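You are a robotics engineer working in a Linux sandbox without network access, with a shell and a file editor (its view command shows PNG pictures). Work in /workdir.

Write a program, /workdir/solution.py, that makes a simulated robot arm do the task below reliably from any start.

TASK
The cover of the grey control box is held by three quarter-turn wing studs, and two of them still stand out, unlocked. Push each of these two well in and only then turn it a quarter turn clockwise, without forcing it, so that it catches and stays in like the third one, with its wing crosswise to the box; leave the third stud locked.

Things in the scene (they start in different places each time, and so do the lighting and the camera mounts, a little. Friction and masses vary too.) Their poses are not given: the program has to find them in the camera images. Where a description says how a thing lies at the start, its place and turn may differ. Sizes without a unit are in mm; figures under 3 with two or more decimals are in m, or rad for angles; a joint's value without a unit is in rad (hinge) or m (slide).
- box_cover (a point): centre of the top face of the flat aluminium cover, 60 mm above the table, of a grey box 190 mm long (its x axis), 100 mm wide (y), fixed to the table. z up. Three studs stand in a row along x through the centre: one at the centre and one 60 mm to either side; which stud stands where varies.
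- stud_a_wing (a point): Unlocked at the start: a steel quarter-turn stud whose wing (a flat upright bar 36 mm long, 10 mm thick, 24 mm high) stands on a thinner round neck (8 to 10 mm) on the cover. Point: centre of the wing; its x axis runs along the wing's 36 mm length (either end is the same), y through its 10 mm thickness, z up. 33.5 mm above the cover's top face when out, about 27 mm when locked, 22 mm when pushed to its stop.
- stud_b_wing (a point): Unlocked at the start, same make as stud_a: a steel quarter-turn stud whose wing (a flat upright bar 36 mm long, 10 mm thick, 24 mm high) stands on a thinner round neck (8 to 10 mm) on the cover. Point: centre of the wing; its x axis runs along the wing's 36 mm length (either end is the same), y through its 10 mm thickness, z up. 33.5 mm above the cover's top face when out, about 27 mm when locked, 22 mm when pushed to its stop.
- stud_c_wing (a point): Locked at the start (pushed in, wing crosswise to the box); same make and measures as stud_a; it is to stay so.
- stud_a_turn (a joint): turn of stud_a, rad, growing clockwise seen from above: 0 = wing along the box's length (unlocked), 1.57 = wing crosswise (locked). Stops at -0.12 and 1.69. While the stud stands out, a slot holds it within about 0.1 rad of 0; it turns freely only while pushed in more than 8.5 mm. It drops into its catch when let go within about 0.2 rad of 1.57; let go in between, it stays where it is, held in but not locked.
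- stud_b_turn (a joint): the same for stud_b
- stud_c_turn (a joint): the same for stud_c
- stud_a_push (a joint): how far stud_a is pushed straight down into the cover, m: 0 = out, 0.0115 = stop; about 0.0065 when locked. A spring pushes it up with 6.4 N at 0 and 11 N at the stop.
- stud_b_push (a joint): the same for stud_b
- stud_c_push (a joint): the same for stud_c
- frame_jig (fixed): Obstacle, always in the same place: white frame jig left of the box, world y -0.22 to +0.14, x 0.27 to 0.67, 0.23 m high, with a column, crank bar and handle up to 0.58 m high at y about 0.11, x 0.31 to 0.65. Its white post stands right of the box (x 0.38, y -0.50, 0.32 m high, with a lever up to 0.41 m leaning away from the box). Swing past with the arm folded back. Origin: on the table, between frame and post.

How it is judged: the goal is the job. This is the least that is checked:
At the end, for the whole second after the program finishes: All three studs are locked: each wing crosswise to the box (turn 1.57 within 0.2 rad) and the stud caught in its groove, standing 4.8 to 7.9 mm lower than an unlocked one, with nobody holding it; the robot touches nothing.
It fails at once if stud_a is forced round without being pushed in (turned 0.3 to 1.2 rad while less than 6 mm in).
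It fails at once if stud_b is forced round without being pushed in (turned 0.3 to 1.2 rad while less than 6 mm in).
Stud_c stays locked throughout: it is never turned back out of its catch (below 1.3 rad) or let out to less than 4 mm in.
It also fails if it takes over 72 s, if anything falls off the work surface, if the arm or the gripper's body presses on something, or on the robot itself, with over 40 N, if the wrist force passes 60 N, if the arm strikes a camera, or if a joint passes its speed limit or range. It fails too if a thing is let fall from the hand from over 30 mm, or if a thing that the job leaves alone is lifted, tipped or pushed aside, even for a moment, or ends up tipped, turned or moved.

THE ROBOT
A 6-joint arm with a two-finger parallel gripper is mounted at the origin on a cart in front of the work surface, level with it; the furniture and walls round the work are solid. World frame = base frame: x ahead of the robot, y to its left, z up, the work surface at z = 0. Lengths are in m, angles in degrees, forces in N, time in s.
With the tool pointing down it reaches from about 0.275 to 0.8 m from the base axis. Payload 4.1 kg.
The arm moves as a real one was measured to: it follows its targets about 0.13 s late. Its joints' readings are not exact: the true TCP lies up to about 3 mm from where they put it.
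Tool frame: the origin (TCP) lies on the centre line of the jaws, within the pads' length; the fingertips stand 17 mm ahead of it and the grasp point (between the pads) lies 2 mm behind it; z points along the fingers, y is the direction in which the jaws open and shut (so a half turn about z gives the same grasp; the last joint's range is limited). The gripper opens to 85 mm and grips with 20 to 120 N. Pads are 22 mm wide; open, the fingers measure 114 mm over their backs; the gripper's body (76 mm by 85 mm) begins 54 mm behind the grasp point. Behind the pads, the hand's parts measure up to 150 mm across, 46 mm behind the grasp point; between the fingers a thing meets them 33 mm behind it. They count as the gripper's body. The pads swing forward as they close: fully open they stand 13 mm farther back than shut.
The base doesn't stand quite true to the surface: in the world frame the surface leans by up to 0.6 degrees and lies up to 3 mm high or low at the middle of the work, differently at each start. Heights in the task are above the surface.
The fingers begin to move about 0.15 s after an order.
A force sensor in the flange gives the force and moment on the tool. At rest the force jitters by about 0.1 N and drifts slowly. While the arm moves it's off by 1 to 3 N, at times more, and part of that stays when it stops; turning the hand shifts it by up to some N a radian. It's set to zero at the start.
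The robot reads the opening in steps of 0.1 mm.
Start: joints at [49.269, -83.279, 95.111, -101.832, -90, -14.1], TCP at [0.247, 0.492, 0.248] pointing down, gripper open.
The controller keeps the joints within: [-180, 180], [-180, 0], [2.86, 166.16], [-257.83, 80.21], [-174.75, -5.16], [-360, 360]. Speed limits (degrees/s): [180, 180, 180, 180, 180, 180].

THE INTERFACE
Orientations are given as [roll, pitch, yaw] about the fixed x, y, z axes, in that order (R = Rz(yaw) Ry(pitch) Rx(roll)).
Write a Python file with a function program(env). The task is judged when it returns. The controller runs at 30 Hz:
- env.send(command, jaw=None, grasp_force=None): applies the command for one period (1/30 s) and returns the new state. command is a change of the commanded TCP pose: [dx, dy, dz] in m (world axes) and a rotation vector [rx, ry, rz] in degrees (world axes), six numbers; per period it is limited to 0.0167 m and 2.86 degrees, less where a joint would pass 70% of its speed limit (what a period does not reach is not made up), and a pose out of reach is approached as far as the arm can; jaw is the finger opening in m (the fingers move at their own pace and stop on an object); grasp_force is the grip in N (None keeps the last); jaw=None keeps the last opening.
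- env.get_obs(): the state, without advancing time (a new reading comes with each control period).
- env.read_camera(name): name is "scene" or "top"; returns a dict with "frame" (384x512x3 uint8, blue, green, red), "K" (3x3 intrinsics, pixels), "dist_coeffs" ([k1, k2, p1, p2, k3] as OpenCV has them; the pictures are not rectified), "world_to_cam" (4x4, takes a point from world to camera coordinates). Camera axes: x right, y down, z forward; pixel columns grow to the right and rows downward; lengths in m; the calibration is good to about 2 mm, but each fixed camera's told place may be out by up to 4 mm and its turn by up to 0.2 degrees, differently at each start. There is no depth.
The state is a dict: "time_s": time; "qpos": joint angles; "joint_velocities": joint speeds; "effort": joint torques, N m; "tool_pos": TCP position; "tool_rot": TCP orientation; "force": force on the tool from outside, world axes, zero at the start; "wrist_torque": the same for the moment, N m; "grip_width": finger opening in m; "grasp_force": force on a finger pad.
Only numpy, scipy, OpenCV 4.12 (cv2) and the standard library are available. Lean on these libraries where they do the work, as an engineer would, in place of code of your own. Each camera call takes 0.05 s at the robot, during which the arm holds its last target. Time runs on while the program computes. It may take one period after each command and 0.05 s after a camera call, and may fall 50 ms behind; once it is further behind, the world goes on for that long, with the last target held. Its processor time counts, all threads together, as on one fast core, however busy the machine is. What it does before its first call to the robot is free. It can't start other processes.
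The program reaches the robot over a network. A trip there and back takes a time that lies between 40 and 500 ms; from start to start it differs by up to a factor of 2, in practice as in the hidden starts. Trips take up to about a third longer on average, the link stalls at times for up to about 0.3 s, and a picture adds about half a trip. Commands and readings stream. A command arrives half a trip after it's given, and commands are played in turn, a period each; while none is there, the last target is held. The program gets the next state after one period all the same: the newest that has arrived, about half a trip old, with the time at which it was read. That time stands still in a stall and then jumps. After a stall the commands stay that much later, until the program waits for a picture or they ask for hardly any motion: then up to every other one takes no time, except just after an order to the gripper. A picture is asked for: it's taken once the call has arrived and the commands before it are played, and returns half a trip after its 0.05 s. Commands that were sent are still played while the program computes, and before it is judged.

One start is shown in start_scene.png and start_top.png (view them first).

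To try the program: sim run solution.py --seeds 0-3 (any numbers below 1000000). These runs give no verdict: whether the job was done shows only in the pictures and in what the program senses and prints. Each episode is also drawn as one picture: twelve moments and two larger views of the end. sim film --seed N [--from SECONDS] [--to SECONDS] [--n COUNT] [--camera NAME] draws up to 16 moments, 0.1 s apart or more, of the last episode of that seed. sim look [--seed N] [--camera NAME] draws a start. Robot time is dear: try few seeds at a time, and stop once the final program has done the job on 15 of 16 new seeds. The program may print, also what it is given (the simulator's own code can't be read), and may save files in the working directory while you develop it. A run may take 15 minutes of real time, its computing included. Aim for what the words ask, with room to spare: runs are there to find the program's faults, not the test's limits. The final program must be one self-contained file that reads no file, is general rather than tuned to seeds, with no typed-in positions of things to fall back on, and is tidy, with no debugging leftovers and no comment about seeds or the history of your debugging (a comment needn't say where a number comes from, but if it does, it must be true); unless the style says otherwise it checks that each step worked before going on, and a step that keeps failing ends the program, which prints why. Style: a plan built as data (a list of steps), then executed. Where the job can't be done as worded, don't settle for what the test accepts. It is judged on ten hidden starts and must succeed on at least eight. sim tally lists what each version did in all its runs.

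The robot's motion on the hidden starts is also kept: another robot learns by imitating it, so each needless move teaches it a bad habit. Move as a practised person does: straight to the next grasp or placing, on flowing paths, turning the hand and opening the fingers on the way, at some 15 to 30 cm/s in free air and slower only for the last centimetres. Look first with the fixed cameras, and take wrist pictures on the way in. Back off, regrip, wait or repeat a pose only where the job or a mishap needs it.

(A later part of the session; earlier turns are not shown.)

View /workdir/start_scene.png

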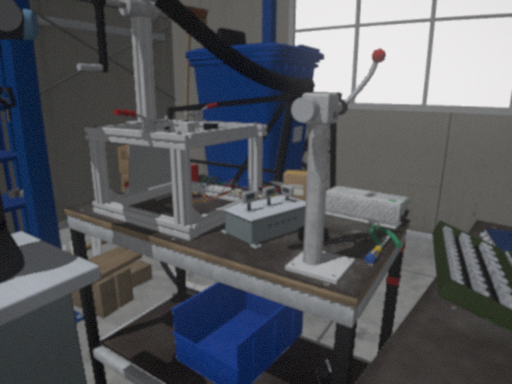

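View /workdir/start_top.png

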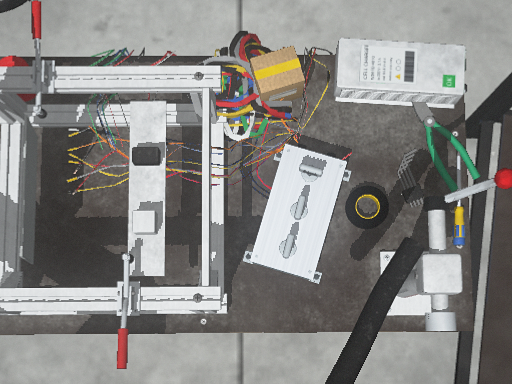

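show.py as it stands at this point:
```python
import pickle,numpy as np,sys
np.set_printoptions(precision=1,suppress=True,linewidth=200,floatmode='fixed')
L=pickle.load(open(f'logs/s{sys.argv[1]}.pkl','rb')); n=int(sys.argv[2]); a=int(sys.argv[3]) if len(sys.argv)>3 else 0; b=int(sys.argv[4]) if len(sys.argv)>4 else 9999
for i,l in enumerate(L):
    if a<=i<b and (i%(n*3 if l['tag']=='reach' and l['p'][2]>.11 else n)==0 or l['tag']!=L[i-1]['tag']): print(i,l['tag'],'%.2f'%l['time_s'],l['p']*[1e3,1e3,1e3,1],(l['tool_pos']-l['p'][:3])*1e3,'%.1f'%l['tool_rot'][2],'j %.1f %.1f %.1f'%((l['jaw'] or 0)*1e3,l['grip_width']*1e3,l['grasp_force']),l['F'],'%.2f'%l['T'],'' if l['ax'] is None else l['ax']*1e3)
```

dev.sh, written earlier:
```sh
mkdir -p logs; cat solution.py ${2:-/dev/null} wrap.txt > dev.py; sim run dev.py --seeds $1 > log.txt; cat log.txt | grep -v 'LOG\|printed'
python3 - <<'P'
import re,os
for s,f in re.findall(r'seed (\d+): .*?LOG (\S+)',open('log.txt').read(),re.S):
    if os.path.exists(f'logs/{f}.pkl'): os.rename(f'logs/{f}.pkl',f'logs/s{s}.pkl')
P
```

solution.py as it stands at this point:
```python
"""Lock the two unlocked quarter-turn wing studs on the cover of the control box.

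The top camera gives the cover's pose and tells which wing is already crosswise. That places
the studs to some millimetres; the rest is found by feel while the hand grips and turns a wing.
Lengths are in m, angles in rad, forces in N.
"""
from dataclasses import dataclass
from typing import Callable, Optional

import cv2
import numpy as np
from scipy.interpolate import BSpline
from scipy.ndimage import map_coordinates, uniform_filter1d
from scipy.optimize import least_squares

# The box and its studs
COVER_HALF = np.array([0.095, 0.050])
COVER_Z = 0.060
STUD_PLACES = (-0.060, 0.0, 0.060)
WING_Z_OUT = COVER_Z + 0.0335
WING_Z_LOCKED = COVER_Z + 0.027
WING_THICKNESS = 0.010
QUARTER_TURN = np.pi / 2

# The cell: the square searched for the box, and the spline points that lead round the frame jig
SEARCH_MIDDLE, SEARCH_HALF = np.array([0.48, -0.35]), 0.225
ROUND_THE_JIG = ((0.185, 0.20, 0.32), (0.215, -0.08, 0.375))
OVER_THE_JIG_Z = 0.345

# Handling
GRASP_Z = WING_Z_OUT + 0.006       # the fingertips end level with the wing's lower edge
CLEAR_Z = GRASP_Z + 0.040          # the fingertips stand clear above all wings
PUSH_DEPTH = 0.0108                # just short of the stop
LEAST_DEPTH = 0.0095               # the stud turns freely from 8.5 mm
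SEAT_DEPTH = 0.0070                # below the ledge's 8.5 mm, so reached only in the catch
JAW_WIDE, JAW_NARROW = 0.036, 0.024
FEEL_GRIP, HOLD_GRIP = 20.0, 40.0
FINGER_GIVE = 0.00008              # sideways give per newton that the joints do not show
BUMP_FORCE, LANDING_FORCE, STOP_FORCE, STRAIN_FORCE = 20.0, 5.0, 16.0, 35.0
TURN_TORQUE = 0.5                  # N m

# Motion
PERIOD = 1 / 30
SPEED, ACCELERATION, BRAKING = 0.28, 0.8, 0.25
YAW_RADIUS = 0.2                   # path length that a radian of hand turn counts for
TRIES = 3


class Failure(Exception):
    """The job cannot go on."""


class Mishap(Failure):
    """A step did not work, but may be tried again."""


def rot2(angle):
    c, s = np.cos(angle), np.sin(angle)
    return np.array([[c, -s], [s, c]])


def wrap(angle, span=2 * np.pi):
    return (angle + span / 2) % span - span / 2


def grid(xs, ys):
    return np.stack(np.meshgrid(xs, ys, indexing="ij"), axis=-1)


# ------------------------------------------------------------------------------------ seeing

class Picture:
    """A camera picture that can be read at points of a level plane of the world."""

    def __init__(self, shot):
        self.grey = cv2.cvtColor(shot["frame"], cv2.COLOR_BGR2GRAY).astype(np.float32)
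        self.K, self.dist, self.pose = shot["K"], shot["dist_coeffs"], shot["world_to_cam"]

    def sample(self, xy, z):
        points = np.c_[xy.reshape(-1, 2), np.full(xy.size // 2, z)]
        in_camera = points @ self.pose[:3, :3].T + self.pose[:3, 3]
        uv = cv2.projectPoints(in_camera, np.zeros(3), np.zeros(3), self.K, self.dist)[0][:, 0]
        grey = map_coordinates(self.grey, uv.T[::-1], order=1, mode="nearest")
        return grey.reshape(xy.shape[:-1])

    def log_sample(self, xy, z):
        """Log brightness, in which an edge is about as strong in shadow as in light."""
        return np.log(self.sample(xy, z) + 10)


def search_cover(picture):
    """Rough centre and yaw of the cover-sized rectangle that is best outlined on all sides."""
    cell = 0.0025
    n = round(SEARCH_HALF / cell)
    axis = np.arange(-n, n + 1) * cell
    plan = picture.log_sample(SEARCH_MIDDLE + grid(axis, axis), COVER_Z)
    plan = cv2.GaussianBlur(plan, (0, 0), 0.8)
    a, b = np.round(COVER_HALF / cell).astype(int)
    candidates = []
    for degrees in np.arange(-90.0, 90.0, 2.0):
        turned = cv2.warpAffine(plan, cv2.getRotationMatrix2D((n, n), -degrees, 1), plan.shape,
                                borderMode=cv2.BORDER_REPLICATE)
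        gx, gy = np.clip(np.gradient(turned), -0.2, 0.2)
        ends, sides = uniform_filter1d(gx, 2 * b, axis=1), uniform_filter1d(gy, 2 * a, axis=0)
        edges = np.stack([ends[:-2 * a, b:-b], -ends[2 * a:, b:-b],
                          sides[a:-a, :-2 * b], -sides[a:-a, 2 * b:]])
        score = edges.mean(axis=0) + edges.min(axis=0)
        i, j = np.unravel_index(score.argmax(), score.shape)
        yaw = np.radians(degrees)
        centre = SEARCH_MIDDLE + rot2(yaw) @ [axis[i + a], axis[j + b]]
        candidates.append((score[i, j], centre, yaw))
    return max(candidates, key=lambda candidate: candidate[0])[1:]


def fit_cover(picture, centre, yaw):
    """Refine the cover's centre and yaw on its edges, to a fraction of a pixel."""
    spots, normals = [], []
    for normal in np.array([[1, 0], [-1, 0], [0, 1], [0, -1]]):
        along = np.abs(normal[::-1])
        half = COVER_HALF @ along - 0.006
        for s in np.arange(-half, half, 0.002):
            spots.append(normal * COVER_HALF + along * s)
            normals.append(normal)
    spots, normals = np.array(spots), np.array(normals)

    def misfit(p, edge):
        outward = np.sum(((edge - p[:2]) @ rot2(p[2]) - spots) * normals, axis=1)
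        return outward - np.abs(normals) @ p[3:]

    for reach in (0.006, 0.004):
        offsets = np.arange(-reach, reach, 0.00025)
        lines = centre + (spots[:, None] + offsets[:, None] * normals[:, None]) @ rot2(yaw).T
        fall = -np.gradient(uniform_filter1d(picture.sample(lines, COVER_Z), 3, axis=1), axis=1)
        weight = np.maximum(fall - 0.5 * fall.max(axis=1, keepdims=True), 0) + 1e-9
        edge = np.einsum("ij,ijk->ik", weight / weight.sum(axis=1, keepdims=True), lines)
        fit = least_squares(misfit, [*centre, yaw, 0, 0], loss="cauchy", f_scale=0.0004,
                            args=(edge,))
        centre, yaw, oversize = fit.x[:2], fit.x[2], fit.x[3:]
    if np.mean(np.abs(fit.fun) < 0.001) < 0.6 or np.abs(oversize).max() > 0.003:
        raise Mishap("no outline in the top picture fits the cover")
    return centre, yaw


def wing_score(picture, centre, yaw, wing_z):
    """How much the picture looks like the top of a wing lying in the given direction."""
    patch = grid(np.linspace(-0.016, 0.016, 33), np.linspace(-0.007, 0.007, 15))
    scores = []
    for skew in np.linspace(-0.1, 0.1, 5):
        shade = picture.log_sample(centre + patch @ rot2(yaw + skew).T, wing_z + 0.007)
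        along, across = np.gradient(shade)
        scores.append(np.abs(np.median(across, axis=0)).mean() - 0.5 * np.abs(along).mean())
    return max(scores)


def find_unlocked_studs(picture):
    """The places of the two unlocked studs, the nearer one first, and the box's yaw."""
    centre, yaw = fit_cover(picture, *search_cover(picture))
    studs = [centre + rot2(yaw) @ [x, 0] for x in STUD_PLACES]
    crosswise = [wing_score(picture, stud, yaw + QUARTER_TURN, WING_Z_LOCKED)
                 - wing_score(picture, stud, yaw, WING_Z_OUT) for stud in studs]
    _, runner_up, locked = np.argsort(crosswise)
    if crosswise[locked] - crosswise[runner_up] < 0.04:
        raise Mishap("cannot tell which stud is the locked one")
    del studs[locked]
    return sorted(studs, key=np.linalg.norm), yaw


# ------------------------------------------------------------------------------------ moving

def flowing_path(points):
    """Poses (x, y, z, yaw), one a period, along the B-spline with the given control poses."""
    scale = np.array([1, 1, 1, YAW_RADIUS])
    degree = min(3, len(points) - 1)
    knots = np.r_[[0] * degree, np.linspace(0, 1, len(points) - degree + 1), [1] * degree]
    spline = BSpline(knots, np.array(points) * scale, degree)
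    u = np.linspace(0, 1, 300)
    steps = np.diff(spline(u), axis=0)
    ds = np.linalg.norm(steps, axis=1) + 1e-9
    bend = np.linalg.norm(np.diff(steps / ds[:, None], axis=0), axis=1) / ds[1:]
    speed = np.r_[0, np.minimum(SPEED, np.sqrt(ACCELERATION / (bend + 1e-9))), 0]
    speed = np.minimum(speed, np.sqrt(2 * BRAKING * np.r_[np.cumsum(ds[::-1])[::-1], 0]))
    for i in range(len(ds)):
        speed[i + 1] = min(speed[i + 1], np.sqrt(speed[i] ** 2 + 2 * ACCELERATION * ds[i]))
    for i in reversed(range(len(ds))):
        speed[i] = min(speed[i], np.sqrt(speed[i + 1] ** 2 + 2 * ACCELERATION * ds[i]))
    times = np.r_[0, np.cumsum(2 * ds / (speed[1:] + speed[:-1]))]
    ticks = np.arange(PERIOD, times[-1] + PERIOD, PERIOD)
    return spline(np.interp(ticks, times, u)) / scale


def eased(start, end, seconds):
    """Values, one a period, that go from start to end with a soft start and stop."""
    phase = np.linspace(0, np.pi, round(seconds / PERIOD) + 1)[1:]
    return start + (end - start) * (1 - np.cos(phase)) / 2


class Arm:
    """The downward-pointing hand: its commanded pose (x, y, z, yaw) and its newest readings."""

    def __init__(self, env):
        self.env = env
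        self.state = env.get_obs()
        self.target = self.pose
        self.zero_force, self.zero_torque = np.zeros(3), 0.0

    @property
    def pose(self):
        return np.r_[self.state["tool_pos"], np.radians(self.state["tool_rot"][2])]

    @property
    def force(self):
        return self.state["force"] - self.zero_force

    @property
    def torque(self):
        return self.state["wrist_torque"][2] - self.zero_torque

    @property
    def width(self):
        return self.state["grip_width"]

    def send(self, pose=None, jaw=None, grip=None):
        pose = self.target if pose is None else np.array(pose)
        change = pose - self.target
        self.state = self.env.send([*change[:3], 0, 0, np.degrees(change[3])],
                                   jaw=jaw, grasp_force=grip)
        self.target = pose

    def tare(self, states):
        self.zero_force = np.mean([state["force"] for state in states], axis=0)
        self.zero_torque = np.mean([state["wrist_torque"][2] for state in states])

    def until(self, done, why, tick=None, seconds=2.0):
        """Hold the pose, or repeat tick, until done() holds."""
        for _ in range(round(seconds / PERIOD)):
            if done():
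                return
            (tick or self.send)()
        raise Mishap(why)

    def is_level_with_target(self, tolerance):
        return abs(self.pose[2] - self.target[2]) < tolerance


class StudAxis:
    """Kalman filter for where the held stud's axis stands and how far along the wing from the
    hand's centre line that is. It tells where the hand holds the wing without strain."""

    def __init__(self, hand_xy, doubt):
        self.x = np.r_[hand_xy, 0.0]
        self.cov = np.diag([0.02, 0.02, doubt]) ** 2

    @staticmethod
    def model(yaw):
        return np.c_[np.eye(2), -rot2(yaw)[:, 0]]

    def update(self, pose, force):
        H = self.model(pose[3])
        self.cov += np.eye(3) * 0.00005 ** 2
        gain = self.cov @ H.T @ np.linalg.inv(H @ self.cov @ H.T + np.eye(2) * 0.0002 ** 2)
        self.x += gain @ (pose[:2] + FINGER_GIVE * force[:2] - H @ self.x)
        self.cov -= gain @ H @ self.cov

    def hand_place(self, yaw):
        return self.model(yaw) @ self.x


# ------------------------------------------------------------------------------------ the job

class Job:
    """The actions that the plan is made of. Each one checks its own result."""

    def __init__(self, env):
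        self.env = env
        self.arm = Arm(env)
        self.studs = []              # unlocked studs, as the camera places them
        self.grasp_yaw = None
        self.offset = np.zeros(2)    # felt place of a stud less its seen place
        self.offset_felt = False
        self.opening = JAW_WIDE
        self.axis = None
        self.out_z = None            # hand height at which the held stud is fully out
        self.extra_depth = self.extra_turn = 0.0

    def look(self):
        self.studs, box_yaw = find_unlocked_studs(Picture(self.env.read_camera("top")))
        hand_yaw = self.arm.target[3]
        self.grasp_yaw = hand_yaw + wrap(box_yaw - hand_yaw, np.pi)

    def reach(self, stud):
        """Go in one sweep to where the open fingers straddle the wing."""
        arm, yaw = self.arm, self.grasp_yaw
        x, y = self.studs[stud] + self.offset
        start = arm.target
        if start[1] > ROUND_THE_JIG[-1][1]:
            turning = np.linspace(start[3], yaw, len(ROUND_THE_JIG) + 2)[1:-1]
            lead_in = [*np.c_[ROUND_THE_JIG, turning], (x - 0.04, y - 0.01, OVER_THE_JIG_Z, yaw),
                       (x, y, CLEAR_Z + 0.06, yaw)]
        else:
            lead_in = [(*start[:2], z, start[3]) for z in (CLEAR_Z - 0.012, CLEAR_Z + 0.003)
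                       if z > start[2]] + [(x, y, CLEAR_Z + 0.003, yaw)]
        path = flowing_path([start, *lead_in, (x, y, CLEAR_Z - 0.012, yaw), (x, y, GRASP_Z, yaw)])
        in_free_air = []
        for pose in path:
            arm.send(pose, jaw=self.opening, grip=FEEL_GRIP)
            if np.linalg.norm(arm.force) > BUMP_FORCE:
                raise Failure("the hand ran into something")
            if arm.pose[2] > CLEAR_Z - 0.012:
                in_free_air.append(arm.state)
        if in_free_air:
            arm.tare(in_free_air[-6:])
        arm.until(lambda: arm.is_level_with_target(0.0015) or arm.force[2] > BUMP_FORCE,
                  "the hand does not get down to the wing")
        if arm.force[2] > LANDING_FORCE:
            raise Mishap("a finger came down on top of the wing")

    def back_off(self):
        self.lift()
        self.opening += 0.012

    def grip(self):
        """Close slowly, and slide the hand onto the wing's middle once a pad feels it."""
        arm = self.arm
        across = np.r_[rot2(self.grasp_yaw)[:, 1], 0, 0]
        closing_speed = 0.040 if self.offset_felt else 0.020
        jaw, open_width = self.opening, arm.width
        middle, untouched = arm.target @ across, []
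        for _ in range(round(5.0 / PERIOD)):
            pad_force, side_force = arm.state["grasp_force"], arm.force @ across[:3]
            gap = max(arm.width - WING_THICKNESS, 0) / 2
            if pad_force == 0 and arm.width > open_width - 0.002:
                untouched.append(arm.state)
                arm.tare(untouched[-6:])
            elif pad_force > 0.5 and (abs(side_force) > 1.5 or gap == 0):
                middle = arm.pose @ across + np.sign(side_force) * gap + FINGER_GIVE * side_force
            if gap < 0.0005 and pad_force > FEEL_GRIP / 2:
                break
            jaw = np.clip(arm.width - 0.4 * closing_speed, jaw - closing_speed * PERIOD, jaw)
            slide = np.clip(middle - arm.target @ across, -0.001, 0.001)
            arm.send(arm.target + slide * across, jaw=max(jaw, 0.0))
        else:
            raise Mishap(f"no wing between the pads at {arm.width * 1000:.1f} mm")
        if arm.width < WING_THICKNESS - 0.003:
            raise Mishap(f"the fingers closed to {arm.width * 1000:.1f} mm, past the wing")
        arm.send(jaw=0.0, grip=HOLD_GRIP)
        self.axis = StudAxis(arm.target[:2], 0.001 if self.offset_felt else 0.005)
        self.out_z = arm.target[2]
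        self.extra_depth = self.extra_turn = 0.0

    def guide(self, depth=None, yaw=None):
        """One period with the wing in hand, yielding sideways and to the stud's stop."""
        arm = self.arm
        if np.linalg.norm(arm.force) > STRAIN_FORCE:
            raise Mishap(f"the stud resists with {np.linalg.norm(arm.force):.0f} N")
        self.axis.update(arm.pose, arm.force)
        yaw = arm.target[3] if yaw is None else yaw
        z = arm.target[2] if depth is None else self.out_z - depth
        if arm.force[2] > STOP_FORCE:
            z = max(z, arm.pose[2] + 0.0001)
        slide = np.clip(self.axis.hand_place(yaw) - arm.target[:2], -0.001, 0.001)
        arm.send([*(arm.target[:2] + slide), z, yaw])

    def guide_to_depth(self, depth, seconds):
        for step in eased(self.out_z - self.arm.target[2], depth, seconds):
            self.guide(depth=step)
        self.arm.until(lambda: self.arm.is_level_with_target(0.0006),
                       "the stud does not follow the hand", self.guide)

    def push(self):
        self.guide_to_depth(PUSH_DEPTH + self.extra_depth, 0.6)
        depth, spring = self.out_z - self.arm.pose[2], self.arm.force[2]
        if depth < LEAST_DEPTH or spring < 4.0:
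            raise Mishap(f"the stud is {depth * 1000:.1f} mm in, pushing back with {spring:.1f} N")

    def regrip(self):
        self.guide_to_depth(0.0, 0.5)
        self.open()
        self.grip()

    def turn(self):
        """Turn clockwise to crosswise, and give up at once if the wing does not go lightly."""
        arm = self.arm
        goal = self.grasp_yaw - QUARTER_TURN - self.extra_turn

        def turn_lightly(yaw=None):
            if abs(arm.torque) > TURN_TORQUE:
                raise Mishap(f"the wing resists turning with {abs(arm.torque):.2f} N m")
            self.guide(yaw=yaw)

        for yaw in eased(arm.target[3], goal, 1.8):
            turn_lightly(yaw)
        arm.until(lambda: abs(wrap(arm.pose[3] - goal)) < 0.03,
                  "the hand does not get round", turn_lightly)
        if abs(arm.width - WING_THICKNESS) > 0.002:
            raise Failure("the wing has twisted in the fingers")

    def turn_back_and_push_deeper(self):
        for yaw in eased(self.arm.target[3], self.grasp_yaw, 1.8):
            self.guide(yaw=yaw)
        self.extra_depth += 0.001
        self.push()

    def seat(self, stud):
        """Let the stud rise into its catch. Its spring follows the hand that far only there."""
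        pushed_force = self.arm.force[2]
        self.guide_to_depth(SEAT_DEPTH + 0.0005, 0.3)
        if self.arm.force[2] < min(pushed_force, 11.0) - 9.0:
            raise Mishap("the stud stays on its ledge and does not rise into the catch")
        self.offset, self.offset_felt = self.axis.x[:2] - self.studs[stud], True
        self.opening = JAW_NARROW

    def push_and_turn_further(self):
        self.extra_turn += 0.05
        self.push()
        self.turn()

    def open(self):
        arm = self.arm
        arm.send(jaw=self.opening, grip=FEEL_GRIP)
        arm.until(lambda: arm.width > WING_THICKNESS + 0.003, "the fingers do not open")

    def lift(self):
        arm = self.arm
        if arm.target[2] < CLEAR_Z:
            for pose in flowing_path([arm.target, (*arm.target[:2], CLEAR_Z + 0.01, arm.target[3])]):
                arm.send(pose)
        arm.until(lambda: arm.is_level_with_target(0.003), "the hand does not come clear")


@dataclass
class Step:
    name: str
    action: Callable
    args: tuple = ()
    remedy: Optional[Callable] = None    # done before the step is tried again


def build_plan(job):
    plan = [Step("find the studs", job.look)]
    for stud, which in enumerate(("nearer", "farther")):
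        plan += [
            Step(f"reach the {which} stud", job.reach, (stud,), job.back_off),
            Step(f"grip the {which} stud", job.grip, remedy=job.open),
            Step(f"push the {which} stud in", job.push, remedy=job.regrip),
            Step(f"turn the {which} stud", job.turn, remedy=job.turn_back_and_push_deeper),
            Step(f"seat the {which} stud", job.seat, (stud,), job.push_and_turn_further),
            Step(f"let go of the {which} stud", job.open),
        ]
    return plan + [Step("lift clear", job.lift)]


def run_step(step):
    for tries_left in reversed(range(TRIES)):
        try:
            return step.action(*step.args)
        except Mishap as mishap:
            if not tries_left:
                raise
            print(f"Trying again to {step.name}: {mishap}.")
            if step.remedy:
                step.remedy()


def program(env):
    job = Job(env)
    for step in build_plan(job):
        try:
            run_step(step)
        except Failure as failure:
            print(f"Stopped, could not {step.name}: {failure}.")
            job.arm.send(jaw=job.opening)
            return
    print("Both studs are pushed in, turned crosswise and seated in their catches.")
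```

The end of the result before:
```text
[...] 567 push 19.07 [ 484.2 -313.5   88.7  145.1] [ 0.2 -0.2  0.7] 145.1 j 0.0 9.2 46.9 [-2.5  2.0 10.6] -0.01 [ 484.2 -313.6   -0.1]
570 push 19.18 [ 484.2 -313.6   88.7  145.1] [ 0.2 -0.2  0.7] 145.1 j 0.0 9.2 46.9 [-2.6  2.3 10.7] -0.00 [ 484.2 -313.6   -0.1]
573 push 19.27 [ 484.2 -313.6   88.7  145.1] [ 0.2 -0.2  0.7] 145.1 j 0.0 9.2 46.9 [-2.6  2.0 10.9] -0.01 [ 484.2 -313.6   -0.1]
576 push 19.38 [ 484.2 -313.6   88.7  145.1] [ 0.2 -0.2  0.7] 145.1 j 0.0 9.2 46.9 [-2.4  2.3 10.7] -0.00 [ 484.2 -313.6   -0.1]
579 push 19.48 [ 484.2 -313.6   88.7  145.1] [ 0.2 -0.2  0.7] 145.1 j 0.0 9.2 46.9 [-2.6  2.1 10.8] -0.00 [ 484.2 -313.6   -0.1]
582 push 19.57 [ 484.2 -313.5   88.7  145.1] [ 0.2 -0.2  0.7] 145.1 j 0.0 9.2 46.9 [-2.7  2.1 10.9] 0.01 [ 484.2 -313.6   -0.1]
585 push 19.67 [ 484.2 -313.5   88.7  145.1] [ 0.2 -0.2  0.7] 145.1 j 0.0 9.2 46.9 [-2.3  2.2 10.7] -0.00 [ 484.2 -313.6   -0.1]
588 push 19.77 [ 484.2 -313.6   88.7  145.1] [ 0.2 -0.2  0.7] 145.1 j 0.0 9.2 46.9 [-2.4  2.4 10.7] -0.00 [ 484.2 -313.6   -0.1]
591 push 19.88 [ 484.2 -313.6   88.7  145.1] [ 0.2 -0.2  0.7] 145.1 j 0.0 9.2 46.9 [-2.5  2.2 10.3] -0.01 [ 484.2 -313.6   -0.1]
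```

```bash
cd /workdir; python3 - <<'E'
s=open('solution.py').read()
def R(a,b):
    global s
    assert s.count(a)==1,a
    s=s.replace(a,b)
R('''PUSH_DEPTH = 0.0108                # just short of the stop
LEAST_DEPTH = 0.0095               # the stud turns freely from 8.5 mm
SEAT_DEPTH = 0.0070                # below the ledge's 8.5 mm, so reached only in the catch
''','''PUSH_DEPTH = 0.0113                # as commanded; the arm's give leaves it short of the stop
WELL_IN = 0.0100                   # as measured; the stud turns freely from 8.5 mm
SEAT_DEPTH = 0.0074                # as commanded
IN_CATCH = 0.0078                  # as measured; a turned stud comes up this far only in its catch
''')
R("20.0, 5.0, 16.0, 35.0","20.0, 6.0, 16.0, 35.0")
R("SPEED, ACCELERATION, BRAKING = 0.28, 0.8, 0.25\n","SPEED, ACCELERATION = 0.28, 0.7\nCREEP_SPEED, CREEP_LENGTH = 0.04, 0.022    # for sliding the fingers down past a wing\n")
R('''def flowing_path(points):
    """Poses (x, y, z, yaw), one a period, along the B-spline with the given control poses."""''','''def flowing_path(points, creep_length=0.0):
    """Poses (x, y, z, yaw), one a period, along the B-spline with the given control poses.
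    The last creep_length of the way is taken slowly."""''')
R('''    speed = np.minimum(speed, np.sqrt(2 * BRAKING * np.r_[np.cumsum(ds[::-1])[::-1], 0]))
''','''    creeping = np.r_[np.cumsum(ds[::-1])[::-1], 0] < creep_length
    speed[creeping] = np.minimum(speed[creeping], CREEP_SPEED)
''')
a=s.index("        path = flowing_path([start, *lead_in"); b=s.index("    def back_off")
s=s[:a]+'''        way_down = [(x, y, CLEAR_Z - 0.012, yaw), (x, y, GRASP_Z, yaw)]
        in_free_air = []
        for pose in flowing_path([start, *lead_in, *way_down], CREEP_LENGTH):
            arm.send(pose, jaw=self.opening, grip=FEEL_GRIP)
            if np.linalg.norm(arm.state["force"]) > BUMP_FORCE:
                raise Failure("the hand ran into something")
            if arm.pose[2] > CLEAR_Z - 0.008:
                in_free_air.append(arm.state)
                arm.tare(in_free_air[-6:])
            elif in_free_air and arm.force[2] > LANDING_FORCE:
                raise Mishap("a finger came down on top of the wing")

'''+s[b:]
a=s.index("        self.arm.until(lambda: self.arm.is_level_with_target(0.0006)"); b=s.index("    def regrip")
s=s[:a]+'''
    @property
    def depth(self):
        return self.out_z - self.arm.pose[2]

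    def push(self):
        self.guide_to_depth(PUSH_DEPTH + self.extra_depth, 0.6)
        self.arm.until(lambda: self.depth > WELL_IN or self.arm.force[2] > STOP_FORCE,
                       "the stud does not go well in", self.guide)
        if self.arm.force[2] < 4.0:
            raise Mishap("the stud's spring is not felt")

'''+s[b:]
R('''        self.guide_to_depth(SEAT_DEPTH + 0.0005, 0.3)
        if self.arm.force[2] < min(pushed_force, 11.0) - 9.0:
            raise Mishap("the stud stays on its ledge and does not rise into the catch")
''','''        self.guide_to_depth(SEAT_DEPTH, 0.3)
        self.arm.until(lambda: self.depth < IN_CATCH, "the stud does not rise", self.guide, 1.0)
        if self.arm.force[2] < min(pushed_force, 11.0) - 8.0:
            raise Mishap("the stud's spring does not follow the hand into the catch")
''')
R("arm.until(lambda: arm.is_level_with_target(0.003), \"the hand does not come clear\")","arm.until(lambda: arm.pose[2] > CLEAR_Z - 0.002, \"the hand does not come clear\")")
R('''
    def is_level_with_target(self, tolerance):
        return abs(self.pose[2] - self.target[2]) < tolerance
''','')
open('solution.py','w').write(s)
E
python3 clear.py | grep -v '^   ' | head -3; bash dev.sh 12; python3 show.py 12 3 130
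```

```text
0 4.833333333333333 {'frame': 43, 'clamp': 40, 'crank': 38, 'post': 66} rmin 0.215 xyerr at tips 0.2 hop 2.33 2.63
1 4.766666666666667 {'frame': 16, 'clamp': 40, 'crank': 37, 'post': 92} rmin 0.216 xyerr at tips 0.2 hop 2.4 2.5
2 4.833333333333333 {'frame': 25, 'clamp': 40, 'crank': 36, 'post': 83} rmin 0.218 xyerr at tips 0.2 hop 2.33 2.63
seed 12: ran (19.25 s)
  peaks (forces smoothed over 0.04 s; joint_speed as a share of its limit): {'wrist_N': 10.85, 'joint_speed': 0.56}
    Both studs are pushed in, turned crosswise and seated in their catches.
seed 12 drawn, picture: /workdir/pics/film_24_12.png
1 run
135 reach 4.67 [ 484.4 -314.1  115.3  145.1] [-1.0 -0.3 32.9] 145.1 j 36.0 36.0 0.0 [-0.1  1.0 -1.1] 0.00 
141 reach 4.88 [ 484.5 -314.1  107.3  145.1] [-0.2  0.0 16.1] 145.1 j 36.0 36.0 0.0 [-0.6 -0.4  0.8] -0.00 
144 reach 4.97 [ 484.5 -314.1  103.3  145.1] [-0.1  0.0 14.9] 145.1 j 36.0 36.0 0.0 [ 0.3 -0.3  1.3] 0.02 
147 reach 5.07 [ 484.5 -314.1   99.9  145.1] [-0.0 -0.0 14.3] 145.1 j 36.0 36.0 0.0 [-0.5 -0.9  0.9] 0.01 
149 grip 5.14 [ 484.5 -314.1   99.5  145.1] [-0.0 -0.0 11.7] 145.1 j 35.3 36.0 0.0 [-0.4  0.8  0.2] -0.01 
150 grip 5.17 [ 484.5 -314.1   99.5  145.1] [-0.0 -0.0 10.4] 145.1 j 34.7 36.0 0.0 [0.5 1.1 0.5] -0.01 
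153 grip 5.28 [ 484.5 -314.1   99.5  145.1] [-0.0 -0.0  6.4] 145.1 j 32.7 36.0 0.0 [ 0.8 -0.4  0.1] -0.01 
156 grip 5.38 [ 484.5 -314.1   99.5  145.1] [-0.0  0.0  2.6] 145.1 j 30.7 36.0 0.0 [ 0.2 -0.4 -0.0] 0.01 
159 grip 5.47 [ 484.5 -314.1   99.5  145.1] [-0.1  0.0  0.6] 145.1 j 28.7 36.0 0.0 [-0.3 -0.2  0.1] 0.01 
162 grip 5.58 [ 484.5 -314.1   99.5  145.1] [-0.0  0.0  0.1] 145.1 j 27.4 34.8 0.0 [ 0.5 -0.3  0.0] -0.01 
165 grip 5.67 [ 484.5 -314.1   99.5  145.1] [-0.0  0.0  0.0] 145.1 j 25.4 32.7 0.0 [-0.2  0.0 -0.1] -0.01 
168 grip 5.78 [ 484.5 -314.1   99.5  145.1] [-0.0 -0.0 -0.0] 145.1 j 23.4 30.8 0.0 [-0.2 -0.1 -0.2] 0.01 
171 grip 5.88 [ 484.5 -314.1   99.5  145.1] [-0.0  0.0 -0.0] 145.1 j 21.5 28.7 0.0 [ 0.1 -0.1 -0.2] -0.01 
174 grip 5.97 [ 484.5 -314.1   99.5  145.1] [-0.0 -0.0 -0.0] 145.1 j 20.0 27.4 0.0 [0.2 0.1 0.1] 0.00 
177 grip 6.08 [ 484.5 -314.1   99.5  145.1] [-0.0 -0.0 -0.0] 145.1 j 18.3 25.5 0.0 [ 0.4 -0.1 -0.3] 0.01 
180 grip 6.17 [ 484.5 -314.1   99.5  145.1] [-0.0 -0.0 -0.0] 145.1 j 16.3 23.5 0.0 [0.3 0.2 0.2] 0.00 
183 grip 6.27 [ 484.5 -314.1   99.5  145.1] [ 0.0 -0.0 -0.0] 145.1 j 14.3 21.6 0.0 [ 0.2 -0.1 -0.0] -0.01 
186 grip 6.38 [ 484.5 -314.1   99.5  145.1] [ 0.0 -0.0 -0.0] 145.1 j 12.3 20.0 0.0 [0.0 0.1 0.3] 0.01 
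189 grip 6.47 [ 484.5 -314.1   99.5  145.1] [-0.0 -0.0 -0.0] 145.1 j 11.1 18.4 0.0 [0.0 0.2 0.1] 0.01 
192 grip 6.58 [ 484.5 -314.1   99.5  145.1] [-0.0  0.0 -0.0] 145.1 j 9.1 16.3 0.0 [ 0.1 -0.2  0.0] -0.00 
195 grip 6.67 [ 484.5 -314.1   99.5  145.1] [ 0.0 -0.0  0.0] 145.1 j 7.1 14.4 0.0 [ 0.4 -0.3 -0.1] 0.00 
198 grip 6.77 [ 484.5 -314.1   99.5  145.1] [ 0.0 -0.0  0.0] 145.1 j 5.1 12.4 0.0 [ 0.3 -0.2  0.2] -0.00 
201 grip 6.88 [ 484.5 -314.1   99.5  145.1] [-0.0  0.0 -0.0] 145.1 j 3.5 11.1 0.0 [ 0.6  0.2 -0.1] 0.00 
204 grip 6.97 [ 484.6 -313.9   99.5  145.1] [-0.0 -0.1  0.1] 145.1 j 1.9 9.6 19.9 [1.2 1.2 1.3] 0.02 
206 push 7.04 [ 484.7 -313.9   99.4  145.1] [-0.1 -0.1  0.1] 145.1 j 0.0 9.6 19.9 [1.6 1.4 0.9] 0.02 [ 484.7 -313.9    0.0]
207 push 7.08 [ 484.7 -313.9   99.2  145.1] [-0.1 -0.1  0.4] 145.1 j 0.0 9.6 19.9 [1.5 1.3 1.1] 0.01 [ 484.7 -313.9    0.0]
210 push 7.17 [ 484.7 -313.9   97.5  145.1] [-0.1 -0.1  2.1] 145.1 j 0.0 9.6 19.9 [1.1 1.4 1.1] 0.02 [ 484.7 -313.9    0.0]
213 push 7.28 [ 484.7 -313.9   94.8  145.1] [-0.1 -0.1  4.8] 145.1 j 0.0 9.2 47.4 [0.8 1.0 2.3] 0.02 [ 484.7 -313.9   -0.0]
216 push 7.38 [ 484.6 -313.9   91.9  145.1] [ 0.0 -0.1  7.6] 145.1 j 0.0 9.2 47.8 [-1.5  1.4  5.7] 0.02 [ 484.6 -313.9   -0.0]
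219 push 7.47 [ 484.6 -313.9   89.5  145.1] [ 0.1 -0.1  9.4] 145.1 j 0.0 9.2 47.9 [-2.4  1.2  7.1] 0.03 [ 484.6 -313.9   -0.0]
222 push 7.57 [ 484.5 -313.9   88.3  145.1] [ 0.2 -0.1  8.8] 145.1 j 0.0 9.2 48.0 [-2.2  1.7  7.7] 0.02 [ 484.6 -313.9   -0.1]
225 push 7.67 [ 484.5 -313.9   88.2  145.1] [ 0.2 -0.2  6.3] 145.1 j 0.0 9.2 48.2 [-3.3  1.7  8.1] 0.03 [ 484.6 -313.9   -0.1]
228 push 7.78 [ 484.5 -313.9   88.2  145.1] [ 0.2 -0.2  3.5] 145.1 j 0.0 9.2 48.3 [-2.7  2.3  9.3] 0.01 [ 484.5 -313.9   -0.1]
231 push 7.88 [ 484.5 -313.9   88.2  145.1] [ 0.2 -0.2  1.6] 145.1 j 0.0 9.2 48.4 [-1.9  1.5  9.4] 0.02 [ 484.5 -313.9   -0.1]
234 turn 7.97 [ 484.5 -313.9   88.2  145.0] [ 0.2 -0.2  0.9] 145.1 j 0.0 9.2 48.4 [-2.4  2.0 10.3] 0.02 [ 484.5 -313.9   -0.1]
237 turn 8.07 [ 484.5 -313.9   88.2  143.9] [ 0.2 -0.2  0.7] 145.1 j 0.0 9.2 48.4 [-2.8  1.9 10.7] 0.02 [ 484.5 -314.0   -0.1]
240 turn 8.18 [ 484.4 -313.9   88.2  141.4] [ 0.2 -0.2  0.7] 145.0 j 0.0 9.2 48.4 [-2.3  2.2 10.3] 0.02 [ 484.5 -314.0   -0.1]
243 turn 8.27 [ 484.5 -313.8   88.2  137.7] [ 0.2 -0.2  0.7] 144.2 j 0.0 9.2 48.4 [-2.0  2.2 10.2] 0.00 [ 484.8 -314.1   -0.4]
246 turn 8.38 [ 484.4 -313.9   88.2  132.8] [ 0.2 -0.1  0.7] 142.0 j 0.0 9.2 48.4 [-2.2  1.8  9.9] 0.03 [ 484.3 -313.8    0.2]
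249 turn 8.47 [ 484.6 -313.7   88.2  127.0] [ 0.1 -0.3  0.7] 138.7 j 0.0 9.2 48.5 [-2.9  3.7  9.6] -0.00 [ 485.0 -314.3   -0.7]
252 turn 8.57 [ 484.7 -313.6   88.2  120.3] [ 0.0 -0.4  0.7] 134.7 j 0.0 9.2 48.6 [-2.5  3.0  9.9] 0.00 [ 485.1 -314.3   -0.8]
255 turn 8.67 [ 484.8 -313.6   88.2  113.0] [ 0.0 -0.3  0.7] 129.3 j 0.0 9.2 48.6 [-4.0  1.9 10.0] -0.01 [ 485.1 -314.3   -0.8]
258 turn 8.78 [ 484.8 -313.6   88.2  105.3] [ 0.0 -0.3  0.7] 122.4 j 0.0 9.2 48.6 [-4.1  2.8  9.7] -0.00 [ 485.0 -314.3   -0.8]
261 turn 8.88 [ 484.8 -313.6   88.2   97.5] [ 0.1 -0.3  0.7] 115.3 j 0.0 9.2 48.6 [-3.3  1.9 10.0] 0.01 [ 484.9 -314.2   -0.6]
264 turn 8.97 [ 484.8 -313.6   88.2   89.7] [ 0.1 -0.2  0.7] 107.8 j 0.0 9.2 48.6 [-3.1  2.5 10.0] -0.00 [ 484.8 -314.1   -0.5]
267 turn 9.07 [ 485.0 -313.6   88.2   82.3] [ 0.1 -0.2  0.7] 100.1 j 0.0 9.2 48.6 [-1.7  2.9 10.5] 0.01 [ 484.9 -314.2   -0.6]
270 turn 9.18 [ 485.1 -313.6   88.2   75.4] [ 0.0 -0.2  0.7] 92.3 j 0.0 9.2 48.5 [-3.3  1.4  9.6] 0.01 [ 484.9 -314.2   -0.6]
273 turn 9.27 [ 485.1 -313.6   88.2   69.2] [ 0.1 -0.1  0.7] 85.4 j 0.0 9.2 48.6 [-2.9  3.7  9.9] -0.00 [ 484.9 -314.1   -0.6]
276 turn 9.38 [ 485.1 -313.6   88.2   64.0] [ 0.1 -0.2  0.7] 77.7 j 0.0 9.2 48.6 [-4.6  3.5  9.0] -0.00 [ 484.8 -314.1   -0.6]
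279 turn 9.47 [ 485.1 -313.6   88.2   59.9] [ 0.2 -0.2  0.7] 71.4 j 0.0 9.2 48.6 [-3.7  3.7  9.9] 0.00 [ 484.8 -314.0   -0.5]
282 turn 9.57 [ 485.1 -313.6   88.2   57.0] [ 0.2 -0.2  0.7] 65.9 j 0.0 9.2 48.5 [-2.7  2.7  9.5] -0.02 [ 484.8 -314.0   -0.5]
285 turn 9.68 [ 485.2 -313.6   88.2   55.4] [ 0.2 -0.2  0.7] 61.4 j 0.0 9.2 48.5 [-3.2  3.0 10.1] -0.01 [ 484.8 -314.1   -0.6]
288 turn 9.78 [ 485.1 -313.6   88.2   55.1] [ 0.2 -0.2  0.7] 58.2 j 0.0 9.2 48.6 [-3.4  3.2  9.4] 0.01 [ 484.8 -314.1   -0.6]
291 seat 9.87 [ 485.1 -313.6   88.3   55.1] [ 0.3 -0.2  0.6] 56.3 j 0.0 9.2 48.6 [-3.4  2.7 10.1] 0.00 [ 484.8 -314.0   -0.6]
294 seat 9.97 [ 485.1 -313.6   89.8   55.1] [ 0.3 -0.2 -0.9] 55.4 j 0.0 9.2 48.6 [-4.0  3.6  9.7] -0.01 [ 484.8 -314.0   -0.5]
297 seat 10.07 [ 485.1 -313.6   91.6   55.1] [ 0.3 -0.2 -2.5] 55.2 j 0.0 9.2 48.5 [-3.5  3.4  9.6] -0.01 [ 484.8 -314.0   -0.5]
300 seat 10.18 [ 485.1 -313.6   92.1   55.1] [ 0.2 -0.2 -1.7] 55.1 j 0.0 9.2 48.5 [-3.1  3.0  8.4] -0.01 [ 484.8 -314.0   -0.5]
303 seat 10.28 [ 485.1 -313.6   92.1   55.1] [ 0.2 -0.2 -0.2] 55.1 j 0.0 9.2 48.4 [-2.8  2.9  6.9] -0.02 [ 484.8 -314.0   -0.6]
304 open 10.31 [ 485.1 -313.6   92.1   55.1] [ 0.2 -0.2  0.1] 55.1 j 24.0 9.2 48.4 [-2.5  2.9  7.6] -0.03 [ 484.8 -314.0   -0.6]
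306 open 10.38 [ 485.1 -313.6   92.1   55.1] [ 0.2 -0.2  0.5] 55.1 j 0.0 9.2 48.4 [-3.3  2.8  7.6] -0.03 [ 484.8 -314.0   -0.6]
309 open 10.47 [ 485.1 -313.6   92.1   55.1] [ 0.2 -0.2  0.6] 55.1 j 0.0 9.2 48.3 [-2.4  2.7  7.7] -0.01 [ 484.8 -314.0   -0.6]
312 open 10.57 [ 485.1 -313.6   92.1   55.1] [ 0.1 -0.1  0.4] 55.1 j 0.0 15.1 0.0 [-0.6  1.4 -0.8] -0.02 [ 484.8 -314.0   -0.6]
313 reach 10.61 [ 485.1 -313.6   92.7   55.1] [ 0.0 -0.0 -0.5] 55.1 j 24.0 20.0 0.0 [-1.4  1.4 -0.7] -0.03 [ 484.8 -314.0   -0.6]
315 reach 10.67 [ 485.1 -313.6   95.6   55.1] [ 0.0 -0.0 -3.5] 55.1 j 24.0 24.0 0.0 [-0.8  1.1 -0.5] -0.03 [ 484.8 -314.0   -0.6]
318 reach 10.78 [ 485.2 -313.6  106.1   55.2] [ -0.1   0.1 -13.7] 55.1 j 24.0 24.0 0.0 [-1.2  1.1 -0.9] -0.01 [ 484.8 -314.0   -0.6]
324 reach 10.97 [ 488.0 -315.6  129.6   57.8] [ -2.9   2.1 -25.4] 55.2 j 24.0 24.0 0.0 [-1.1  2.1 -1.3] -0.01 [ 484.8 -314.0   -0.6]
333 reach 11.28 [ 507.3 -329.1  139.8   75.4] [-15.0  10.6  -5.9] 61.6 j 24.0 24.0 0.0 [-1.4  1.3 -0.1] -0.02 [ 484.8 -314.0   -0.6]
342 reach 11.57 [ 531.8 -346.4  141.6   97.9] [-17.6  12.4  -0.9] 81.7 j 24.0 24.0 0.0 [ 0.1 -0.5  1.0] -0.01 [ 484.8 -314.0   -0.6]
351 reach 11.88 [ 556.3 -363.6  140.5  120.4] [-17.6  12.4   1.1] 104.2 j 24.0 24.0 0.0 [ 0.7 -0.2 -1.4] -0.01 [ 484.8 -314.0   -0.6]
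360 reach 12.17 [ 578.1 -379.0  133.5  140.4] [-15.6  11.0   6.1] 126.0 j 24.0 24.0 0.0 [0.5 0.7 0.2] 0.00 [ 484.8 -314.0   -0.6]
369 reach 12.47 [ 583.0 -382.4  117.2  144.9] [-2.4  1.6 10.8] 142.6 j 24.0 24.0 0.0 [ 0.6  0.6 -0.3] 0.01 [ 484.8 -314.0   -0.6]
375 reach 12.67 [ 583.2 -382.6  109.2  145.1] [-0.4  0.3  8.9] 144.7 j 24.0 24.0 0.0 [0.8 0.4 0.7] 0.01 [ 484.8 -314.0   -0.6]
378 reach 12.78 [ 583.2 -382.6  105.2  145.1] [-0.2  0.1  8.6] 145.0 j 24.0 24.0 0.0 [0.4 0.1 0.6] 0.01 [ 484.8 -314.0   -0.6]
381 reach 12.87 [ 583.2 -382.6  101.2  145.1] [-0.1  0.0  9.0] 145.1 j 24.0 24.0 0.0 [ 0.9 -0.1  1.0] 0.01 [ 484.8 -314.0   -0.6]
384 reach 12.97 [ 583.2 -382.6   99.5  145.1] [-0.0  0.0  6.7] 145.1 j 24.0 24.0 0.0 [ 1.1  0.5 -0.5] -0.01 [ 484.8 -314.0   -0.6]
385 grip 13.01 [ 583.2 -382.6   99.5  145.1] [-0.0  0.0  5.2] 145.1 j 22.7 24.0 0.0 [-0.3 -0.3  0.9] 0.01 [ 484.8 -314.0   -0.6]
387 grip 13.07 [ 583.2 -382.6   99.5  145.1] [-0.1  0.0  3.8] 145.1 j 20.0 24.0 0.0 [-0.1  0.1 -0.1] 0.01 [ 484.8 -314.0   -0.6]
390 grip 13.18 [ 583.2 -382.6   99.5  145.1] [-0.0 -0.0  1.5] 145.1 j 16.0 24.0 0.0 [ 0.2 -0.0 -0.2] 0.01 [ 484.8 -314.0   -0.6]
393 grip 13.28 [ 583.2 -382.6   99.5  145.1] [-0.0  0.0  0.3] 145.1 j 12.0 24.0 0.0 [-0.2 -0.0  0.2] -0.03 [ 484.8 -314.0   -0.6]
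396 grip 13.38 [ 583.2 -382.6   99.5  145.1] [-0.0  0.0  0.0] 145.1 j 8.0 20.9 0.0 [-0.7  0.2  0.2] -0.01 [ 484.8 -314.0   -0.6]
399 grip 13.47 [ 583.2 -382.6   99.5  145.1] [-0.0 -0.0  0.0] 145.1 j 4.0 17.5 0.0 [-0.5  0.5 -0.0] -0.01 [ 484.8 -314.0   -0.6]
402 grip 13.57 [ 583.2 -382.6   99.5  145.1] [-0.0 -0.0 -0.0] 145.1 j 0.0 12.9 0.0 [-0.2 -0.1  0.3] -0.02 [ 484.8 -314.0   -0.6]
405 grip 13.68 [ 583.7 -382.0   99.5  145.1] [-0.2 -0.2  0.1] 145.1 j 0.0 9.6 21.3 [0.2 3.5 1.5] -0.00 [ 484.8 -314.0   -0.6]
407 push 13.73 [ 583.5 -381.9   99.4  145.1] [-0.0 -0.3  0.1] 145.1 j 0.0 9.6 21.1 [0.6 4.0 1.1] -0.01 [ 583.5 -381.9   -0.0]
408 push 13.78 [ 583.5 -381.9   99.2  145.1] [-0.0 -0.3  0.4] 145.1 j 0.0 9.6 21.1 [0.5 3.7 1.5] -0.00 [ 583.5 -381.9   -0.0]
411 push 13.88 [ 583.5 -381.9   97.5  145.1] [ 0.1 -0.2  2.1] 145.1 j 0.0 9.2 47.3 [-1.1  2.3  1.3] -0.01 [ 583.5 -381.9   -0.0]
414 push 13.97 [ 583.5 -381.9   94.8  145.1] [ 0.1 -0.1  4.8] 145.1 j 0.0 9.2 47.5 [-0.9  0.6  2.6] 0.02 [ 583.5 -381.9   -0.0]
417 push 14.07 [ 583.5 -381.9   91.9  145.1] [ 0.1 -0.1  7.4] 145.1 j 0.0 9.2 48.1 [-2.3  2.0  6.6] 0.01 [ 583.5 -381.9   -0.0]
420 push 14.18 [ 583.5 -381.9   89.5  145.1] [ 0.2 -0.1  8.1] 145.1 j 0.0 9.2 48.1 [-3.5  0.8  7.6] 0.02 [ 583.5 -381.9   -0.0]
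423 push 14.27 [ 583.5 -381.9   88.3  145.1] [ 0.2 -0.1  7.1] 145.1 j 0.0 9.2 48.3 [-2.1  1.5  7.7] 0.02 [ 583.5 -381.9   -0.0]
426 push 14.38 [ 583.4 -381.9   88.2  145.1] [ 0.2 -0.2  4.3] 145.1 j 0.0 9.2 48.4 [-2.7  1.7  9.3] 0.01 [ 583.5 -381.9   -0.0]
429 push 14.47 [ 583.4 -382.0   88.2  145.1] [ 0.2 -0.1  2.2] 145.1 j 0.0 9.2 48.5 [-2.7  1.8 10.1] 0.03 [ 583.5 -382.0   -0.0]
432 push 14.57 [ 583.4 -382.0   88.2  145.1] [ 0.2 -0.2  1.2] 145.1 j 0.0 9.2 48.6 [-3.0  2.0  9.6] 0.01 [ 583.4 -382.0   -0.0]
433 turn 14.61 [ 583.4 -382.0   88.2  145.0] [ 0.2 -0.2  1.1] 145.1 j 0.0 9.2 48.6 [-2.8  2.2 10.3] 0.01 [ 583.4 -382.0   -0.0]
435 turn 14.68 [ 583.4 -382.0   88.2  144.4] [ 0.2 -0.2  1.0] 145.1 j 0.0 9.2 48.6 [-2.6  2.3  9.8] 0.01 [ 583.4 -382.0   -0.0]
438 turn 14.78 [ 583.4 -382.0   88.2  142.4] [ 0.2 -0.2  1.0] 145.1 j 0.0 9.2 48.6 [-3.1  2.1  9.9] 0.03 [ 583.4 -382.0   -0.0]
441 turn 14.88 [ 583.4 -382.0   88.2  139.1] [ 0.2 -0.2  1.0] 144.4 j 0.0 9.2 48.6 [-3.4  2.3 10.4] 0.02 [ 583.4 -382.0   -0.0]
444 turn 14.97 [ 583.4 -382.0   88.2  134.6] [ 0.2 -0.2  1.0] 142.7 j 0.0 9.2 48.6 [-2.9  1.4  9.5] 0.04 [ 583.4 -382.0   -0.0]
447 turn 15.07 [ 583.4 -382.0   88.2  129.0] [ 0.2 -0.1  0.9] 139.7 j 0.0 9.2 48.6 [-3.1  1.5  9.5] 0.04 [ 583.4 -382.0    0.0]
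450 turn 15.17 [ 583.4 -381.9   88.2  122.6] [ 0.2 -0.2  0.9] 135.9 j 0.0 9.2 48.7 [-3.8  3.9  9.6] 0.01 [ 583.5 -382.1   -0.2]
453 turn 15.28 [ 583.5 -381.8   88.2  115.5] [ 0.2 -0.3  1.0] 130.2 j 0.0 9.2 48.7 [-2.5  3.0 10.2] 0.04 [ 583.7 -382.1   -0.4]
456 turn 15.38 [ 583.6 -381.7   88.2  107.9] [ 0.1 -0.2  1.0] 124.1 j 0.0 9.2 48.7 [-2.5  2.9  9.9] 0.01 [ 583.8 -382.2   -0.5]
459 turn 15.47 [ 583.9 -381.6   88.2  100.1] [-0.1 -0.3  1.0] 117.1 j 0.0 9.2 48.7 [-2.2  3.2 10.1] 0.03 [ 584.0 -382.4   -0.8]
462 turn 15.57 [ 583.9 -381.6   88.2   92.3] [-0.0 -0.3  0.9] 109.7 j 0.0 9.2 48.7 [-3.0  3.2  8.6] 0.02 [ 584.0 -382.3   -0.8]
465 turn 15.68 [ 583.9 -381.6   88.2   84.7] [ 0.1 -0.2  1.0] 102.0 j 0.0 9.2 48.7 [-3.9  1.7 11.4] -0.01 [ 583.9 -382.3   -0.7]
468 turn 15.78 [ 583.9 -381.6   88.2   77.6] [ 0.1 -0.1  0.9] 94.2 j 0.0 9.2 48.7 [-4.9  3.1  8.9] 0.02 [ 583.8 -382.2   -0.6]
471 turn 15.88 [ 583.9 -381.6   88.2   71.2] [ 0.2 -0.2  0.9] 86.6 j 0.0 9.2 48.7 [-4.7  1.9  8.7] 0.03 [ 583.7 -382.1   -0.5]
474 turn 15.97 [ 584.0 -381.6   88.2   65.6] [ 0.2 -0.1  1.0] 79.5 j 0.0 9.2 48.7 [-2.3  3.2  9.9] 0.00 [ 583.7 -382.1   -0.5]
477 turn 16.07 [ 584.1 -381.6   88.2   61.1] [ 0.1 -0.2  1.0] 72.9 j 0.0 9.2 48.7 [-3.3  3.3  9.9] 0.01 [ 583.8 -382.2   -0.6]
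480 turn 16.18 [ 584.1 -381.7   88.2   57.8] [ 0.2 -0.1  1.0] 67.2 j 0.0 9.2 48.7 [-3.3  2.3  9.6] 0.01 [ 583.8 -382.2   -0.6]
483 turn 16.27 [ 584.2 -381.6   88.2   55.8] [ 0.2 -0.2  1.0] 62.4 j 0.0 9.2 48.7 [-3.3  2.4 10.9] 0.01 [ 583.8 -382.1   -0.6]
486 turn 16.38 [ 584.1 -381.6   88.2   55.1] [ 0.2 -0.2  1.0] 58.9 j 0.0 9.2 48.7 [-3.2  2.7 10.6] 0.04 [ 583.8 -382.1   -0.6]
489 turn 16.48 [ 584.1 -381.6   88.2   55.1] [ 0.3 -0.2  1.0] 56.5 j 0.0 9.2 48.7 [-3.6  3.5  9.0] 0.01 [ 583.8 -382.1   -0.6]
490 seat 16.50 [ 584.1 -381.6   88.3   55.1] [ 0.3 -0.2  0.9] 56.2 j 0.0 9.2 48.7 [-3.6  3.6  9.9] 0.02 [ 583.8 -382.1   -0.6]
492 seat 16.57 [ 584.1 -381.6   89.2   55.1] [ 0.3 -0.2 -0.0] 55.5 j 0.0 9.2 48.7 [-3.5  3.6  9.6] 0.01 [ 583.8 -382.1   -0.6]
495 seat 16.68 [ 584.1 -381.6   91.1   55.1] [ 0.3 -0.2 -1.9] 55.2 j 0.0 9.2 48.7 [-3.4  2.5  9.9] 0.01 [ 583.8 -382.1   -0.6]
498 seat 16.77 [ 584.1 -381.6   92.1   55.1] [ 0.3 -0.2 -2.2] 55.1 j 0.0 9.2 48.6 [-2.9  2.8  9.6] -0.01 [ 583.8 -382.1   -0.6]
501 seat 16.87 [ 584.1 -381.6   92.1   55.1] [ 0.2 -0.2 -0.7] 55.1 j 0.0 9.2 48.6 [-3.3  2.5  9.3] 0.01 [ 583.8 -382.1   -0.6]
503 open 16.94 [ 584.1 -381.6   92.1   55.1] [ 0.2 -0.2  0.3] 55.1 j 24.0 9.2 48.6 [-3.2  2.8  8.1] 0.02 [ 583.8 -382.1   -0.6]
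504 open 16.98 [ 584.1 -381.6   92.1   55.1] [ 0.2 -0.2  0.5] 55.1 j 0.0 9.2 48.5 [-3.7  2.4  8.3] 0.01 [ 583.8 -382.1   -0.6]
507 open 17.07 [ 584.1 -381.6   92.1   55.1] [ 0.3 -0.2  0.8] 55.1 j 0.0 9.2 48.4 [-3.0  2.0  7.6] 0.03 [ 583.8 -382.1   -0.6]
510 open 17.18 [ 584.1 -381.6   92.1   55.1] [ 0.2 -0.2  0.8] 55.1 j 0.0 9.8 20.0 [-3.0  0.2  2.6] 0.03 [ 583.8 -382.1   -0.6]
512 lift 17.24 [ 584.1 -381.6   92.5   55.1] [ 0.0 -0.0 -0.2] 55.1 j 0.0 18.8 0.0 [-1.5  1.6 -0.7] 0.01 [ 583.8 -382.1   -0.6]
513 lift 17.27 [ 584.1 -381.6   93.7   55.1] [ 0.0 -0.0 -1.4] 55.1 j 0.0 22.5 0.0 [-1.4  0.8 -1.0] 0.02 [ 583.8 -382.1   -0.6]
516 lift 17.38 [ 584.1 -381.6  101.8   55.1] [-0.0 -0.0 -9.7] 55.1 j 0.0 24.0 0.0 [-1.5  1.1 -0.7] 0.03 [ 583.8 -382.1   -0.6]
519 lift 17.47 [ 584.1 -381.6  117.0   55.1] [ -0.1   0.1 -23.6] 55.1 j 0.0 24.0 0.0 [-2.1  0.5 -1.1] 0.02 [ 583.8 -382.1   -0.6]
522 lift 17.57 [ 584.1 -381.6  134.6   55.1] [ -0.1   0.1 -34.2] 55.1 j 0.0 24.0 0.0 [-1.0  1.1 -1.6] 0.01 [ 583.8 -382.1   -0.6]
525 lift 17.67 [ 584.1 -381.6  145.6   55.1] [ -0.1   0.1 -33.1] 55.1 j 0.0 24.0 0.0 [-2.1  0.0 -1.4] 0.02 [ 583.8 -382.1   -0.6]
528 lift 17.77 [ 584.1 -381.6  149.5   55.1] [  0.1  -0.1 -20.6] 55.1 j 0.0 24.0 0.0 [-2.8  0.2 -0.5] -0.01 [ 583.8 -382.1   -0.6]
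```

View /workdir/pics/film_24_12.png

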